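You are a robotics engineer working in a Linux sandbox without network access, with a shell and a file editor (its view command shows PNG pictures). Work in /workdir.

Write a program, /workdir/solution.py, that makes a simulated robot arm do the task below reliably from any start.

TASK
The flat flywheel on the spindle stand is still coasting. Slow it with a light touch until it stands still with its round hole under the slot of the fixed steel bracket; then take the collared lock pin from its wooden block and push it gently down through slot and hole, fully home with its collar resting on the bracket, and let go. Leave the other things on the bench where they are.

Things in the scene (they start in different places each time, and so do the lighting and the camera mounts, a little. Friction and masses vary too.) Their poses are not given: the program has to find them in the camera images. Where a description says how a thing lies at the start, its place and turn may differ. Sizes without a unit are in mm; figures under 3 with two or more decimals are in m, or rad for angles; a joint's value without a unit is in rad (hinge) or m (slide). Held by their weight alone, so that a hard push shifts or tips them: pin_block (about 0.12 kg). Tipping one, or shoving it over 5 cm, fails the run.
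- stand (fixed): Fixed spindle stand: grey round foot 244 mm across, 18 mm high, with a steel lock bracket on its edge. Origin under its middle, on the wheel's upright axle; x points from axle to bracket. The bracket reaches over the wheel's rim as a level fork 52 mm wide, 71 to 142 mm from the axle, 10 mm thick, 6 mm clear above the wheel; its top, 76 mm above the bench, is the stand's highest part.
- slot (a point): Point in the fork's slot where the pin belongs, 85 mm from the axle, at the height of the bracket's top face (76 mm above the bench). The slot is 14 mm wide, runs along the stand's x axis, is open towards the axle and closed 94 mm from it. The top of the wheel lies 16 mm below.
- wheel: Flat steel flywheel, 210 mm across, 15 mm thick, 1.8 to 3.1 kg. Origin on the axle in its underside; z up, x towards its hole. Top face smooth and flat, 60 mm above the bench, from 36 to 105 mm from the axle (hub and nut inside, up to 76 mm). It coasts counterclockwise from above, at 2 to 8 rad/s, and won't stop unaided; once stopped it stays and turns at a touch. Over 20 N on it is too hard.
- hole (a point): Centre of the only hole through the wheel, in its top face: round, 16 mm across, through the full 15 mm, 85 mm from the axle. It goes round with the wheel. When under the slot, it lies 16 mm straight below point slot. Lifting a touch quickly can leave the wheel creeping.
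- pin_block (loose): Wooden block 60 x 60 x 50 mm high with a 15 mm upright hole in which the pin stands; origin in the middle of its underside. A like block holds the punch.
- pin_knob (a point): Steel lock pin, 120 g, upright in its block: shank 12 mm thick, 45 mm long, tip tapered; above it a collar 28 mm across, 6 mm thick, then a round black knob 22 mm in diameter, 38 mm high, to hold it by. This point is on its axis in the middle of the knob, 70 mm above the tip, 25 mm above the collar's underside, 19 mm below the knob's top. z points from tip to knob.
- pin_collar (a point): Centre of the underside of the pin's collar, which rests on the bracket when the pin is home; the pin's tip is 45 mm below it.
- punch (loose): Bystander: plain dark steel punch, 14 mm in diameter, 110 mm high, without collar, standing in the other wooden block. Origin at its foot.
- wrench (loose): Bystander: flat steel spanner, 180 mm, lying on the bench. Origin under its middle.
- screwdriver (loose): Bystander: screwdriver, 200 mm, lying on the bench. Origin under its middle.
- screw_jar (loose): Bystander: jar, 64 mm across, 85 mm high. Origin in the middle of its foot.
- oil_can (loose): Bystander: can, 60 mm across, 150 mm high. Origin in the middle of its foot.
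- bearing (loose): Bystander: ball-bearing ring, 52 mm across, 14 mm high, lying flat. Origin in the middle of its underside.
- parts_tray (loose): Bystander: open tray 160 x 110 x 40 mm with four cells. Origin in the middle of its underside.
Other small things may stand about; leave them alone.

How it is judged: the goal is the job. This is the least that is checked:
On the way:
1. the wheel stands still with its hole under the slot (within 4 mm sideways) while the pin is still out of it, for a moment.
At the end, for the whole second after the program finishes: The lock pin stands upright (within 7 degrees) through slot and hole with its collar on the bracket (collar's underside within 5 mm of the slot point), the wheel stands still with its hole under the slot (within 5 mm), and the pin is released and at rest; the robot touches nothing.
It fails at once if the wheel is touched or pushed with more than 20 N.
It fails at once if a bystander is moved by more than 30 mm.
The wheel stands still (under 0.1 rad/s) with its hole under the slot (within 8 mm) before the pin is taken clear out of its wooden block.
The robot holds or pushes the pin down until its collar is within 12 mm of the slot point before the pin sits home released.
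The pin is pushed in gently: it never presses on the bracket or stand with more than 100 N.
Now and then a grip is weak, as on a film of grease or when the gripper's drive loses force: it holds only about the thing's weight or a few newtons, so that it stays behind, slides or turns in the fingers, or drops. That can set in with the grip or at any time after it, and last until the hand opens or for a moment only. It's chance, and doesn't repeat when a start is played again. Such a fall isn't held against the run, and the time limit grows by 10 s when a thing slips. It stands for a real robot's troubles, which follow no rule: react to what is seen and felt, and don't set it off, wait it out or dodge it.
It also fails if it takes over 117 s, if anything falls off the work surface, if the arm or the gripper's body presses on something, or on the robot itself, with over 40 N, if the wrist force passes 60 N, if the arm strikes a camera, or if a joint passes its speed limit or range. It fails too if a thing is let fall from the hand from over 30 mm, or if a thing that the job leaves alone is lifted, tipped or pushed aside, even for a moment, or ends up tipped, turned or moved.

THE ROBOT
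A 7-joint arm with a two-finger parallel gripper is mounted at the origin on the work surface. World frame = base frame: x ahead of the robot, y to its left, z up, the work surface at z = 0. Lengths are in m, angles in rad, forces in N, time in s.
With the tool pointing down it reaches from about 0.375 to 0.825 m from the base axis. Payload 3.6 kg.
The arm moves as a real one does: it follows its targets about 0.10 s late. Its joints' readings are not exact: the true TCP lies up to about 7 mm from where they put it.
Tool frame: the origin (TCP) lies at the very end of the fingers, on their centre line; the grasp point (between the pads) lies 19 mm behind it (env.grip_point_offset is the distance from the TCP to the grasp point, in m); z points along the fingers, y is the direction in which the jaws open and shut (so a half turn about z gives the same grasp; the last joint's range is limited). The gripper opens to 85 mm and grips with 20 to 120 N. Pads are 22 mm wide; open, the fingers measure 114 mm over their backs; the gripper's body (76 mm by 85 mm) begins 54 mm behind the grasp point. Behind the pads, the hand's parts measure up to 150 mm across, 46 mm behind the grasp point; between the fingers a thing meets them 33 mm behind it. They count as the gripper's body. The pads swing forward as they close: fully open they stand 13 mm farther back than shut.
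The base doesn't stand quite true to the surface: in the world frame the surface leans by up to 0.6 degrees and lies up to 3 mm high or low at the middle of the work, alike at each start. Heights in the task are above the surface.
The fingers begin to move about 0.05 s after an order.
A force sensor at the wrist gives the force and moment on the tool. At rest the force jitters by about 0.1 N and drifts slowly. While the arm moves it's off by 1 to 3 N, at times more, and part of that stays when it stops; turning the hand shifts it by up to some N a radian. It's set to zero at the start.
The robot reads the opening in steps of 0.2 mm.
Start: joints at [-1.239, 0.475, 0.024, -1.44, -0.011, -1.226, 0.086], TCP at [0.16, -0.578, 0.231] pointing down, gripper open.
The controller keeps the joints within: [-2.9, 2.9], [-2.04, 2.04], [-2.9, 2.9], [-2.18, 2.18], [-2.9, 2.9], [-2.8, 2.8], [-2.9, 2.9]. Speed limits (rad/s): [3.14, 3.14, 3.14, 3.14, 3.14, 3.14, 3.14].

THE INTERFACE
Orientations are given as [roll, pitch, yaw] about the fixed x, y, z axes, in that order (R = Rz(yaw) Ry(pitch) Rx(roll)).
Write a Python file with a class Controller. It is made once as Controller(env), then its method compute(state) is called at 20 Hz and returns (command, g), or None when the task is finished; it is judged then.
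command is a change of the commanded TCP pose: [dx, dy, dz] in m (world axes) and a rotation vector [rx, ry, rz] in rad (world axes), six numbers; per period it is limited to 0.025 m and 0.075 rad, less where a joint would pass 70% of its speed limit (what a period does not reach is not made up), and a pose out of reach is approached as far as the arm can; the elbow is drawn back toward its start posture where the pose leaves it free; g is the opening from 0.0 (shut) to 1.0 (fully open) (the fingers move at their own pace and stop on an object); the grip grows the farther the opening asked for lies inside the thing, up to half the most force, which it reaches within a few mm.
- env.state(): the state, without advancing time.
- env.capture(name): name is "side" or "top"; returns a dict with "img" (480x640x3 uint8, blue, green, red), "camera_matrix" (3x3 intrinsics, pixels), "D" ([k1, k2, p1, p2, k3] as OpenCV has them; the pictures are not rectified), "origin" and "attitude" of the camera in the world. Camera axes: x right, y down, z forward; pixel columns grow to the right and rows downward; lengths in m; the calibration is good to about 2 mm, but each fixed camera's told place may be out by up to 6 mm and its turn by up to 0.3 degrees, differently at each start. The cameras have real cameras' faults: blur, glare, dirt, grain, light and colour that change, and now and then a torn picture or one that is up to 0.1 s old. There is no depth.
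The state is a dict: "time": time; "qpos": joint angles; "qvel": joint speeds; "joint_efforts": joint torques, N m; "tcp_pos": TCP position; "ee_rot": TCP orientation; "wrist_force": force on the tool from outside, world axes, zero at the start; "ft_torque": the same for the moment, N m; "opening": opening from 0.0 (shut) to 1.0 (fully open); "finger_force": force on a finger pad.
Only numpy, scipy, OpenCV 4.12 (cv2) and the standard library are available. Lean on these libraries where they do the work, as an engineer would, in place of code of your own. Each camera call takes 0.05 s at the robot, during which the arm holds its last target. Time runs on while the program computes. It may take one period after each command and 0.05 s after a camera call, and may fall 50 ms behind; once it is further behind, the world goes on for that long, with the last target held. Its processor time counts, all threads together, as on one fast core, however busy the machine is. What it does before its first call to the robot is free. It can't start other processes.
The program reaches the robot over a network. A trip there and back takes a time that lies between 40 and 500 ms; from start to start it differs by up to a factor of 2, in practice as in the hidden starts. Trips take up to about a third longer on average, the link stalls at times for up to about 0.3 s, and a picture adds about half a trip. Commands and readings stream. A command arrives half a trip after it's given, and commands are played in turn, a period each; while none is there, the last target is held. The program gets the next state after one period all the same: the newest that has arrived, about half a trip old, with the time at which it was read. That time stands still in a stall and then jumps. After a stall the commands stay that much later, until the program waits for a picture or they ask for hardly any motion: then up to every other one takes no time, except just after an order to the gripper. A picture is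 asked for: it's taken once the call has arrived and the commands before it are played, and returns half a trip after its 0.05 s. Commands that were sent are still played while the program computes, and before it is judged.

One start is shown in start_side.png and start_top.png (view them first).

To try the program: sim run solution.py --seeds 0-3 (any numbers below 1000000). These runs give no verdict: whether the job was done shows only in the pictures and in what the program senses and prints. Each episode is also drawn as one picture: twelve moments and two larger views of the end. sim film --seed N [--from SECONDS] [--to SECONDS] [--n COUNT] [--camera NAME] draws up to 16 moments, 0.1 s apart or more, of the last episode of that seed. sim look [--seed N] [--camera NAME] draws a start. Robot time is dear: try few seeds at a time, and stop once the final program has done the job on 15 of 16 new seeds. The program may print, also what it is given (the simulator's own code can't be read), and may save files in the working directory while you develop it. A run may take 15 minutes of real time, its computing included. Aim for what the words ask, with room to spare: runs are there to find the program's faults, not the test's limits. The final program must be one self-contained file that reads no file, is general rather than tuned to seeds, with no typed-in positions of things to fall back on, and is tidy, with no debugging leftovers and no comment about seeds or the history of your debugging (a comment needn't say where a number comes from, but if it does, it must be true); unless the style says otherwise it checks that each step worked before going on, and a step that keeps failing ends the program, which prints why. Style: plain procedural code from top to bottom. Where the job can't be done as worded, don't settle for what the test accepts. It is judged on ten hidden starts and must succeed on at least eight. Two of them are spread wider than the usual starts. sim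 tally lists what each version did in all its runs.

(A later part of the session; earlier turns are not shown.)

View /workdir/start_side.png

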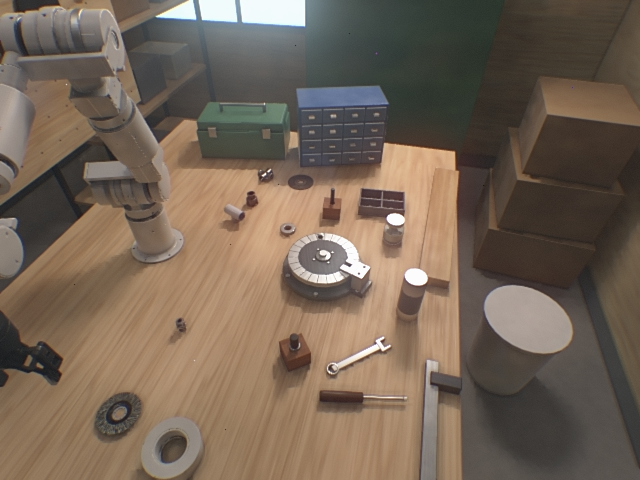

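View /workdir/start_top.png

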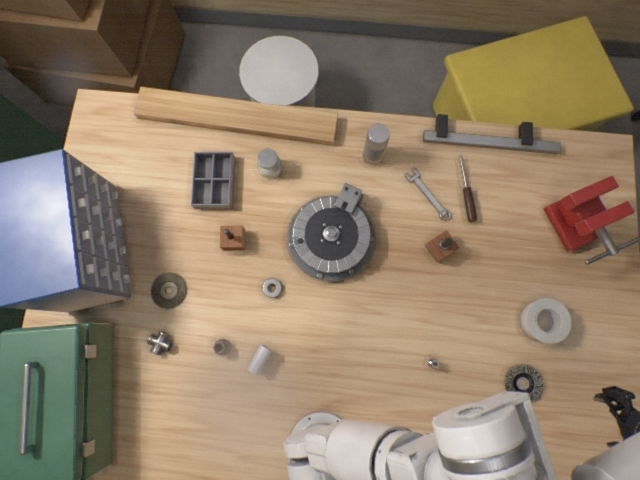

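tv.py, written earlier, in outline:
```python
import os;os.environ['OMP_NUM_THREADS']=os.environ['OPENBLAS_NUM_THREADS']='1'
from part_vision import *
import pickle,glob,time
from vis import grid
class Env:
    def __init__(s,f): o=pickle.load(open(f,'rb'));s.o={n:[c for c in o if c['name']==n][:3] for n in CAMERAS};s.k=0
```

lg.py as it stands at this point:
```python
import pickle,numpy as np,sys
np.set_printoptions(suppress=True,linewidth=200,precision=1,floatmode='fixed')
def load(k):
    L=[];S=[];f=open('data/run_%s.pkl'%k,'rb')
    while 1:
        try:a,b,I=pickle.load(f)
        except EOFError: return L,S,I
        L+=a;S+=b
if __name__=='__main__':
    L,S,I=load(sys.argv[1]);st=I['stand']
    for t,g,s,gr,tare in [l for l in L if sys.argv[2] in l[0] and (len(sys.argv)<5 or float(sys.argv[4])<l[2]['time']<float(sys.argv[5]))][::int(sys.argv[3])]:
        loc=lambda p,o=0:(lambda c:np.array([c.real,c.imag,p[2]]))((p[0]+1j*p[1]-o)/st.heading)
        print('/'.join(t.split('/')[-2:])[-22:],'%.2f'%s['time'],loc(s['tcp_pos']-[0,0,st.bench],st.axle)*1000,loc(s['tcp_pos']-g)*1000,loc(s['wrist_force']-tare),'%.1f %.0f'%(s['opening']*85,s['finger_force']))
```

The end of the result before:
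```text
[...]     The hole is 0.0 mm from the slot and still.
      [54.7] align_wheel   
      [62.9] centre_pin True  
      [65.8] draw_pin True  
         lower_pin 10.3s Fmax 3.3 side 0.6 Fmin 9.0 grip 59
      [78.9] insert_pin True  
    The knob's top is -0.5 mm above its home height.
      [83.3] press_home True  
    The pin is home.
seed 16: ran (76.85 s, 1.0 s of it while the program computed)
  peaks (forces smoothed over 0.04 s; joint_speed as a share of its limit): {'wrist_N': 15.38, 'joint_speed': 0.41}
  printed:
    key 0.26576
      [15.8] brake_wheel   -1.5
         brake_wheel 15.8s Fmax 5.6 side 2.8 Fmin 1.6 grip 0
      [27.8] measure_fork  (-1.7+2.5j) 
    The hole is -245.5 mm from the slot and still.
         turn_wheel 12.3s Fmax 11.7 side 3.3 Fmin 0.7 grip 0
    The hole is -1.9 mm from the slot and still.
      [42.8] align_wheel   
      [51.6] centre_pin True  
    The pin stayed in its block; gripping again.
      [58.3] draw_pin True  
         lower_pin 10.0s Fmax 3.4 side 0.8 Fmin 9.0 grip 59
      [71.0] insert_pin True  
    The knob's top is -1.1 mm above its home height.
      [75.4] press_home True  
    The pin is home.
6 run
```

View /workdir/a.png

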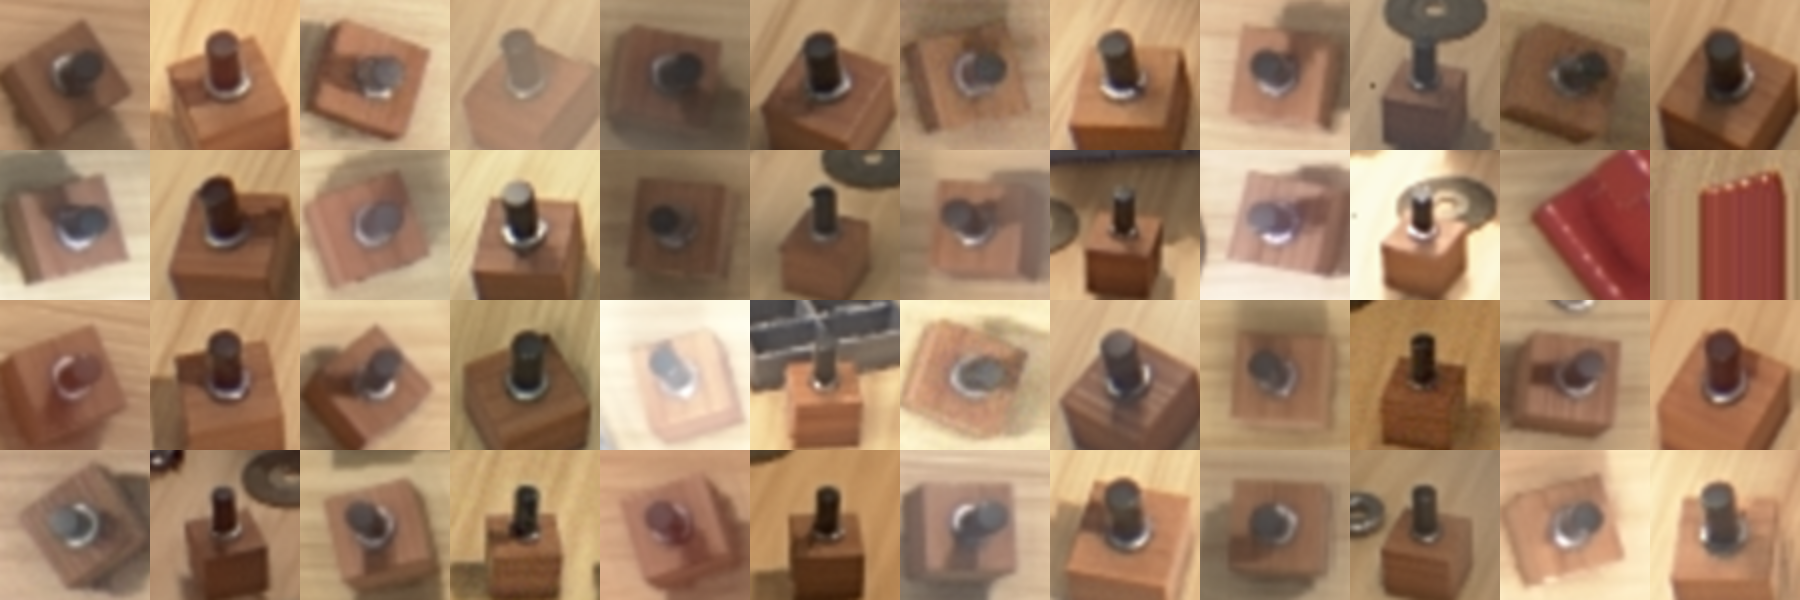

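```bash
cd /workdir; cat > t4.py <<'E'
from tv import *
f=sorted(glob.glob('data/p0*'))[11];e=Env(f);V=[take_view(e,n,3) for n in CAMERAS];s=find_stand(V);C=block_candidates(V,s,5);print(C)
T=[]
for v in V:
    g=.393-.3j+camera_error(v,s)
    o=project(v,g,.06);T.append(cv2.resize(np.clip(np.exp(cv2.getRectSubPix(v.colour,(150,150),tuple(o)))-15,0,255).astype(np.uint8),None,fx=3,fy=3))
    for d in(0,.008,-.008,.008j,-.008j): print(v.name,d,[np.round(fit_block(v,g+d,sh),3) for sh in(PIN_SHAPE,PUNCH_SHAPE)])
cv2.imwrite('a.png',grid(T,2))
E
python3 t4.py; python3 lg.py 0.26576 draw_pin 2; python3 lg.py 0.30638 turn_wheel 4 35 46 | cut -c1-100
```

View /workdir/a.png

```text
[(np.complex128(0.426+0.303j), np.float32(0.38590157)), (np.complex128(0.393-0.3j), np.float32(0.16054523)), (np.complex128(0.615-0.615j), np.float32(0.14824283)), (np.complex128(0.657-0.5700000000000001j), np.float32(0.13677332)), (np.complex128(0.27+0.495j), np.float32(0.13450651))]
top 0 [array([0.384-0.292j, 0.22 +0.j   ]), array([0.384-0.288j, 0.265+0.j   ])]
top 0.008 [array([0.404-0.289j, 0.263+0.j   ]), array([0.387-0.295j, 0.242+0.j   ])]
top -0.008 [array([0.384-0.292j, 0.213+0.j   ]), array([0.383-0.287j, 0.27 +0.j   ])]
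top 0.008j [array([0.383-0.285j, 0.164+0.j   ]), array([0.384-0.283j, 0.252+0.j   ])]
top (-0-0.008j) [array([0.387-0.302j, 0.263+0.j   ]), array([0.386-0.295j, 0.292+0.j   ])]
side 0 [array([0.388-0.292j, 0.353+0.j   ]), array([0.39 -0.294j, 0.376+0.j   ])]
side 0.008 [array([0.393-0.299j, 0.419+0.j   ]), array([0.39 -0.293j, 0.365+0.j   ])]
side -0.008 [array([0.387-0.29j, 0.31 +0.j  ]), array([0.39 -0.294j, 0.341+0.j   ])]
side 0.008j [array([0.388-0.293j, 0.334+0.j   ]), array([0.391-0.295j, 0.36 +0.j   ])]
side (-0-0.008j) [array([0.389-0.294j, 0.354+0.j   ]), array([0.389-0.293j, 0.371+0.j   ])]
draw_pin/move 51.60 [   0.5 -310.4   64.1] [-0.3 -0.8  0.1] [ 0.5  0.1 -0.1] 45.0 0
settle/pause 51.70 [   0.5 -310.4   64.2] [-0.3 -0.8  0.2] [ 0.2 -0.0 -0.4] 45.0 0
draw_pin/grip_knob 51.80 [   0.5 -310.4   64.2] [-0.3 -0.8  0.2] [ 0.1  0.3 -0.1] 45.0 0
draw_pin/grip_knob 51.90 [   0.4 -310.3   64.2] [-0.4 -0.7  0.2] [ 0.2  0.2 -0.3] 45.0 0
draw_pin/grip_knob 52.00 [  -0.2 -310.1   64.3] [-1.0 -0.5  0.3] [ 0.1  0.3 -0.3] 43.0 0
draw_pin/grip_knob 52.10 [  -0.6 -309.7   64.5] [-1.4 -0.2  0.5] [-0.2  0.4 -0.4] 38.8 0
draw_pin/grip_knob 52.20 [   0.3 -309.7   65.0] [-0.5 -0.2  1.0] [-0.1  0.0  0.0] 34.4 0
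draw_pin/grip_knob 52.30 [   0.7 -309.6   64.8] [-0.1 -0.1  0.8] [-0.0  0.1 -0.2] 30.2 0
draw_pin/grip_knob 52.40 [   1.0 -309.6   64.5] [ 0.2 -0.0  0.5] [0.0 0.5 0.3] 25.9 0
draw_pin/grip_knob 52.50 [   1.0 -309.1   64.3] [0.2 0.4 0.3] [-0.9  0.1  2.4] 21.7 3
grip_knob/pause 52.60 [   1.0 -309.2   64.5] [0.2 0.4 0.5] [-1.9  1.4  6.5] 20.3 58
grip_knob/pause 52.70 [   1.1 -309.2   64.5] [0.3 0.4 0.5] [-1.5  0.9  5.9] 20.3 58
grip_knob/pause 52.80 [   1.0 -309.1   64.2] [0.2 0.4 0.2] [-0.3  0.4  0.7] 21.5 8
grip_knob/pause 52.90 [   1.0 -309.1   64.1] [0.2 0.4 0.1] [0.1 0.7 0.2] 21.7 4
grip_knob/pause 53.00 [   1.0 -309.2   64.0] [ 0.2  0.4 -0.0] [-0.1  0.7 -0.0] 21.7 4
while_holding/move 53.10 [   1.0 -309.2   64.0] [ 0.2  0.4 -1.2] [-0.1  0.5 -0.1] 21.7 4
while_holding/move 53.20 [   1.0 -309.2   64.0] [ 0.2  0.4 -4.9] [ 0.1  0.6 -0.3] 21.7 4
while_holding/move 53.30 [   0.9 -309.2   64.1] [  0.1   0.3 -10.6] [ 0.0  0.8 -0.6] 21.7 4
while_holding/move 53.40 [   0.5 -309.3   64.7] [ -0.3   0.3 -17.7] [ 0.3  0.5 -0.3] 21.7 4
while_holding/move 53.50 [  -0.2 -309.4   67.4] [ -1.0   0.2 -24.3] [-0.1  0.4 -1.0] 21.7 3
while_holding/move 53.60 [   0.1 -309.5   73.8] [ -0.7   0.1 -28.3] [-0.0  0.6 -0.8] 21.7 3
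while_holding/move 53.70 [   0.4 -309.6   82.3] [ -0.4  -0.0 -30.7] [ 0.1  0.8 -1.0] 21.5 4
while_holding/move 53.80 [   0.6 -309.6   92.1] [ -0.2  -0.1 -31.8] [-0.1  0.5 -0.6] 21.1 4
set_grip/pause 53.90 [   0.8 -309.7  102.8] [  0.0  -0.1 -21.1] [ 0.0  0.4 -1.1] 11.3 0
set_grip/pause 54.00 [   0.9 -309.6  113.8] [  0.1  -0.0 -10.1] [-0.0  0.3 -0.1] 11.1 0
draw_pin/move 54.10 [   1.5 -309.5  122.8] [ 0.7  0.0 -0.1] [0.2 0.0 0.8] 16.9 0
draw_pin/move 54.20 [   1.2 -308.8  124.1] [0.5 0.8 4.2] [-0.2 -0.0 -0.4] 31.8 0
draw_pin/move 54.30 [   1.2 -308.6  124.2] [0.4 1.0 9.1] [-0.2  0.2 -0.4] 44.6 0
draw_pin/move 54.40 [   1.3 -309.0  124.2] [ 0.5  0.6 15.3] [-0.3  0.0  0.2] 45.0 0
draw_pin/move 54.50 [   3.2 -309.7  122.1] [ 2.4 -0.2 20.4] [ 0.3 -0.1  0.7] 45.0 0
draw_pin/move 54.60 [   3.3 -309.9  116.7] [ 2.5 -0.4 22.8] [0.2 0.2 0.4] 45.0 0
draw_pin/move 54.70 [   2.0 -309.8  109.6] [ 1.2 -0.2 23.4] [ 0.3  0.2 -0.1] 45.0 0
draw_pin/move 54.80 [   1.5 -309.7  101.8] [ 0.8 -0.2 22.8] [-0.3  0.3  0.1] 45.0 0
draw_pin/move 54.90 [   1.2 -309.6   93.7] [ 0.4 -0.1 21.0] [0.3 0.3 0.1] 45.0 0
draw_pin/move 55.00 [   1.0 -309.6   85.9] [ 0.2 -0.1 17.9] [ 0.1  0.5 -0.3] 45.0 0
draw_pin/move 55.10 [   0.9 -309.6   78.7] [ 0.1 -0.0 13.6] [-0.3  0.3 -0.3] 45.0 0
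draw_pin/move 55.20 [   0.9 -309.6   72.6] [ 0.1 -0.0  8.6] [-0.2  0.3 -0.2] 45.0 0
settle/pause 55.30 [   0.8 -309.5   67.9] [ 0.0 -0.0  3.9] [ 0.4  0.1 -0.7] 45.0 0
settle/pause 55.40 [   0.8 -309.6   65.1] [ 0.0 -0.0  1.1] [ 0.1  0.0 -0.4] 45.0 0
settle/pause 55.50 [   0.8 -309.6   64.2] [ 0.0 -0.1  0.2] [ 0.1  0.1 -0.1] 45.0 0
draw_pin/grip_knob 55.60 [   0.7 -309.6   64.0] [-0.1 -0.0  0.0] [ 0.0  0.0 -0.1] 45.0 0
draw_pin/grip_knob 55.70 [   0.5 -309.5   64.0] [-0.3  0.1 -0.0] [ 0.1  0.3 -0.1] 45.0 0
draw_pin/grip_knob 55.80 [   0.3 -309.4   63.9] [-0.4  0.1 -0.1] [ 0.0  0.2 -0.3] 45.0 0
draw_pin/grip_knob 55.90 [   0.2 -309.4   63.8] [-0.6  0.2 -0.2] [-0.0  0.1 -0.2] 40.8 0
draw_pin/grip_knob 56.00 [  -0.0 -309.3   63.7] [-0.8  0.2 -0.3] [-0.2  0.2 -0.4] 36.6 0
draw_pin/grip_knob 56.10 [  -0.2 -309.3   63.6] [-1.0  0.2 -0.4] [-0.2  0.3 -0.4] 32.4 0
draw_pin/grip_knob 56.20 [  -0.3 -309.3   63.5] [-1.1  0.3 -0.5] [-0.5  0.3 -0.5] 28.1 0
draw_pin/grip_knob 56.30 [   0.2 -309.4   63.7] [-0.6  0.2 -0.3] [-0.1  0.1 -0.3] 23.9 0
grip_knob/pause 56.40 [   0.5 -309.5   63.9] [-0.3  0.1 -0.1] [-1.4  0.9  4.1] 20.5 49
grip_knob/pause 56.50 [   0.6 -309.5   64.0] [-0.2  0.1 -0.0] [-1.2  1.1  2.0] 20.3 59
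grip_knob/pause 56.60 [   0.6 -309.5   64.0] [-0.2  0.0 -0.0] [-1.2  0.9  1.9] 20.3 59
grip_knob/pause 56.70 [   0.6 -309.5   64.0] [-0.1  0.1 -0.0] [-1.1  1.1  1.8] 20.3 59
grip_knob/pause 56.80 [   0.7 -309.5   64.0] [-0.1  0.1 -0.0] [-1.2  1.0  1.5] 20.3 59
while_holding/move 56.90 [   0.8 -309.5   64.0] [-0.0  0.0 -0.3] [-1.0  0.9  0.9] 20.3 59
while_holding/move 57.00 [   0.8 -309.5   64.0] [ 0.1  0.0 -2.8] [-0.6  0.8  0.7] 20.3 59
while_holding/move 57.10 [   0.9 -309.5   64.0] [ 0.1  0.0 -7.5] [-0.8  0.8  0.0] 20.3 59
while_holding/move 57.20 [   0.8 -309.5   64.2] [  0.0   0.0 -14.1] [ 0.3  0.5 -1.7] 20.3 59
while_holding/move 57.30 [  -0.0 -309.4   65.3] [ -0.8   0.1 -21.6] [ 0.0  0.1 -2.0] 20.3 59
while_holding/move 57.40 [  -0.1 -309.8   70.3] [ -0.9  -0.2 -26.5] [-0.0 -0.2 -1.9] 20.3 59
while_holding/move 57.50 [   0.0 -309.9   77.8] [ -0.8  -0.4 -29.7] [ 0.2  0.5 -1.5] 20.3 59
while_holding/move 57.60 [   0.4 -309.9   87.1] [ -0.4  -0.4 -31.4] [ 0.1 -0.0 -1.9] 20.3 59
while_holding/move 57.70 [   0.6 -309.8   97.4] [ -0.1  -0.2 -31.8] [-0.1  0.1 -1.9] 20.3 59
while_holding/move 57.80 [   0.8 -309.6  108.3] [  0.0  -0.1 -30.8] [ 0.1 -0.0 -1.2] 20.3 59
while_holding/move 57.90 [   0.9 -309.6  119.3] [  0.1  -0.0 -28.4] [-0.3  0.8 -2.5] 20.3 59
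while_holding/move 58.00 [   0.9 -309.5  129.9] [  0.1   0.0 -24.6] [ 0.1  0.0 -1.6] 20.3 59
while_holding/move 58.10 [   0.9 -309.5  139.7] [  0.1   0.0 -19.6] [ 0.3 -0.2 -1.6] 20.3 59
while_holding/move 58.20 [   0.9 -309.5  148.1] [  0.1   0.0 -13.6] [ 0.1  0.4 -1.3] 20.3 59
touch_wheel/feel 35.04 [-55.6  -6.4  62.1] [-1.7 -1.5  0.7] [ 0.2 -0.0  0.3] 0.0 0
touch_wheel/feel 35.24 [-55.5  -6.4  61.7] [-1.7 -1.5  0.4] [-0.0 -0.1  0.2] 0.0 0
touch_wheel/feel 35.44 [-55.5  -6.4  61.4] [-1.7 -1.5  0.3] [-0.0 -0.2  0.4] 0.0 0
touch_wheel/feel 35.64 [-55.4  -6.5  61.3] [-1.7 -1.5  0.3] [ 0.1 -0.3  0.5] 0.0 0
touch_wheel/feel 35.84 [-55.6  -6.4  61.0] [-1.9 -1.3  0.2] [-0.1 -0.2  0.4] 0.0 0
touch_wheel/feel 36.04 [-55.5  -6.5  60.9] [-1.9 -1.3  0.2] [-0.1 -0.1  0.6] 0.0 0
rest_on_wheel/press 36.24 [-55.5  -6.6  60.7] [-1.9 -1.4  0.1] [-0.2 -0.1  1.0] 0.0 0
turn_wheel/press 36.44 [-55.5  -6.7  60.7] [-1.9 -1.1  0.2] [-0.4  0.2  1.3] 0.0 1
turn_wheel/press 36.64 [-55.5  -6.8  60.6] [-2.2  1.0  0.2] [-0.4 -0.2  1.8] 0.0 1
turn_wheel/press 36.84 [-55.7  -6.9  59.9] [-3.1  4.5 -0.5] [-1.0  1.5  6.7] 0.0 3
turn_wheel/press 37.04 [-55.1 -10.3  59.9] [-3.9  6.4 -0.5] [-0.5  0.1  5.9] -0.0 3
turn_wheel/press 37.24 [-54.1 -14.7  59.9] [-5.4  8.1 -0.5] [-0.7  0.4  6.1] 0.0 3
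turn_wheel/press 37.44 [-52.3 -20.7  59.9] [-7.4  9.1 -0.6] [-0.4  0.5  5.6] 0.0 3
turn_wheel/press 37.64 [-49.3 -27.5  59.9] [-9.9  9.2 -0.6] [-0.7  0.7  4.9] 0.0 2
turn_wheel/press 37.84 [-44.3 -35.1  60.1] [-12.0   8.0  -0.4] [-1.2 -1.0  3.3] -0.0 1
turn_wheel/press 38.04 [-37.9 -42.1  60.2] [-14.1   6.2  -0.3] [-1.7 -1.3  2.1] -0.0 1
turn_wheel/press 38.24 [-29.4 -47.7  60.2] [-15.1   4.2  -0.2] [-0.5 -1.0  1.3] -0.0 0
turn_wheel/press 38.44 [-21.0 -52.5  60.2] [-16.5   1.1  -0.1] [-0.2 -0.7  0.4] -0.0 0
turn_wheel/press 38.64 [-10.6 -54.7  60.2] [-15.8  -1.1   0.1] [-0.3  0.0  0.6] -0.0 0
turn_wheel/press 38.84 [ -0.6 -55.2  60.1] [-14.4  -3.1   0.2] [ 0.0 -0.3  0.7] -0.0 0
turn_wheel/press 39.04 [  8.6 -54.3  60.0] [-12.6  -4.9   0.3] [-0.7 -1.0 -0.0] -0.0 0
turn_wheel/press 39.24 [ 17.4 -52.8  59.9] [-9.9 -6.3  0.3] [ 0.6 -0.7  0.8] -0.0 0
turn_wheel/press 39.44 [ 23.7 -49.6  59.8] [-8.0 -6.1  0.4] [ 0.5 -0.9  1.0] -0.0 0
turn_wheel/press 39.64 [ 28.5 -46.6  59.8] [-6.2 -5.5  0.4] [ 0.6 -2.0  1.9] -0.0 1
turn_wheel/press 39.84 [ 32.2 -43.9  59.7] [-4.1 -4.1  0.4] [ 1.2 -2.0  2.6] -0.0 1
rest_on_wheel/press 40.04 [ 34.4 -42.1  59.6] [-2.3 -2.6  0.4] [ 1.4 -2.1  3.1] -0.0 1
rest_on_wheel/press 40.24 [ 35.3 -41.3  59.6] [-1.4 -1.9  0.4] [ 1.4 -2.2  3.3] -0.0 2
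rest_on_wheel/press 40.44 [ 35.3 -41.3  59.6] [-1.3 -1.8  0.3] [ 1.3 -2.2  3.4] -0.0 2
rest_on_wheel/press 40.64 [ 35.7 -41.0  59.5] [-0.9 -1.5  0.2] [ 1.2 -1.9  3.7] -0.0 2
rest_on_wheel/press 40.84 [ 35.9 -40.9  59.5] [-0.8 -1.4  0.2] [ 1.0 -2.0  3.7] -0.0 2
rest_on_wheel/press 41.04 [ 36.0 -40.8  59.5] [-0.6 -1.3  0.1] [ 1.3 -1.4  4.0] -0.0 2
turn_wheel/leave_wheel 41.24 [ 35.4 -41.2  59.4] [-1.3 -1.8 -0.2] [ 1.9 -2.8  4.6] -0.0 2
turn_wheel/leave_wheel 41.44 [ 35.2 -41.3  59.4] [-1.5 -1.9 -0.7] [ 2.8 -3.6  5.2] -0.0 3
turn_wheel/leave_wheel 41.64 [ 35.2 -41.3  59.3] [-1.4 -1.9 -1.3] [ 2.4 -3.3  5.6] -0.0 3
turn_wheel/leave_wheel 41.84 [ 35.2 -41.3  59.3] [-1.5 -1.9 -1.9] [ 2.8 -3.7  5.6] -0.0 3
turn_wheel/leave_wheel 42.04 [ 35.1 -41.3  59.3] [-1.6 -1.9 -2.5] [ 3.3 -4.4  5.7] -0.0 3
turn_wheel/leave_wheel 42.24 [ 34.9 -41.2  59.3] [-1.8 -1.8 -3.1] [ 3.4 -4.8  5.7] -0.0 3
turn_wheel/leave_wheel 42.44 [ 34.6 -41.1  59.3] [-2.0 -1.6 -3.7] [ 3.5 -4.9  5.7] -0.0 3
turn_wheel/leave_wheel 42.64 [ 34.3 -40.9  59.4] [-2.4 -1.4 -4.3] [ 2.9 -4.6  5.4] -0.0 3
leave_wheel/move 42.84 [ 33.5 -39.5  60.0] [-3.1 -0.0 -5.1] [-0.0 -0.4 -0.1] -0.0 0
leave_wheel/move 43.04 [ 33.7 -39.5  62.1] [ -3.0  -0.0 -22.6] [-0.4 -0.2 -0.1] 0.0 0
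touch_wheel/move 45.04 [ 29.7 328.5 198.4] [ -1.7 -20.0   3.9] [-0.4  0.5  0.9] 0.0 0
```

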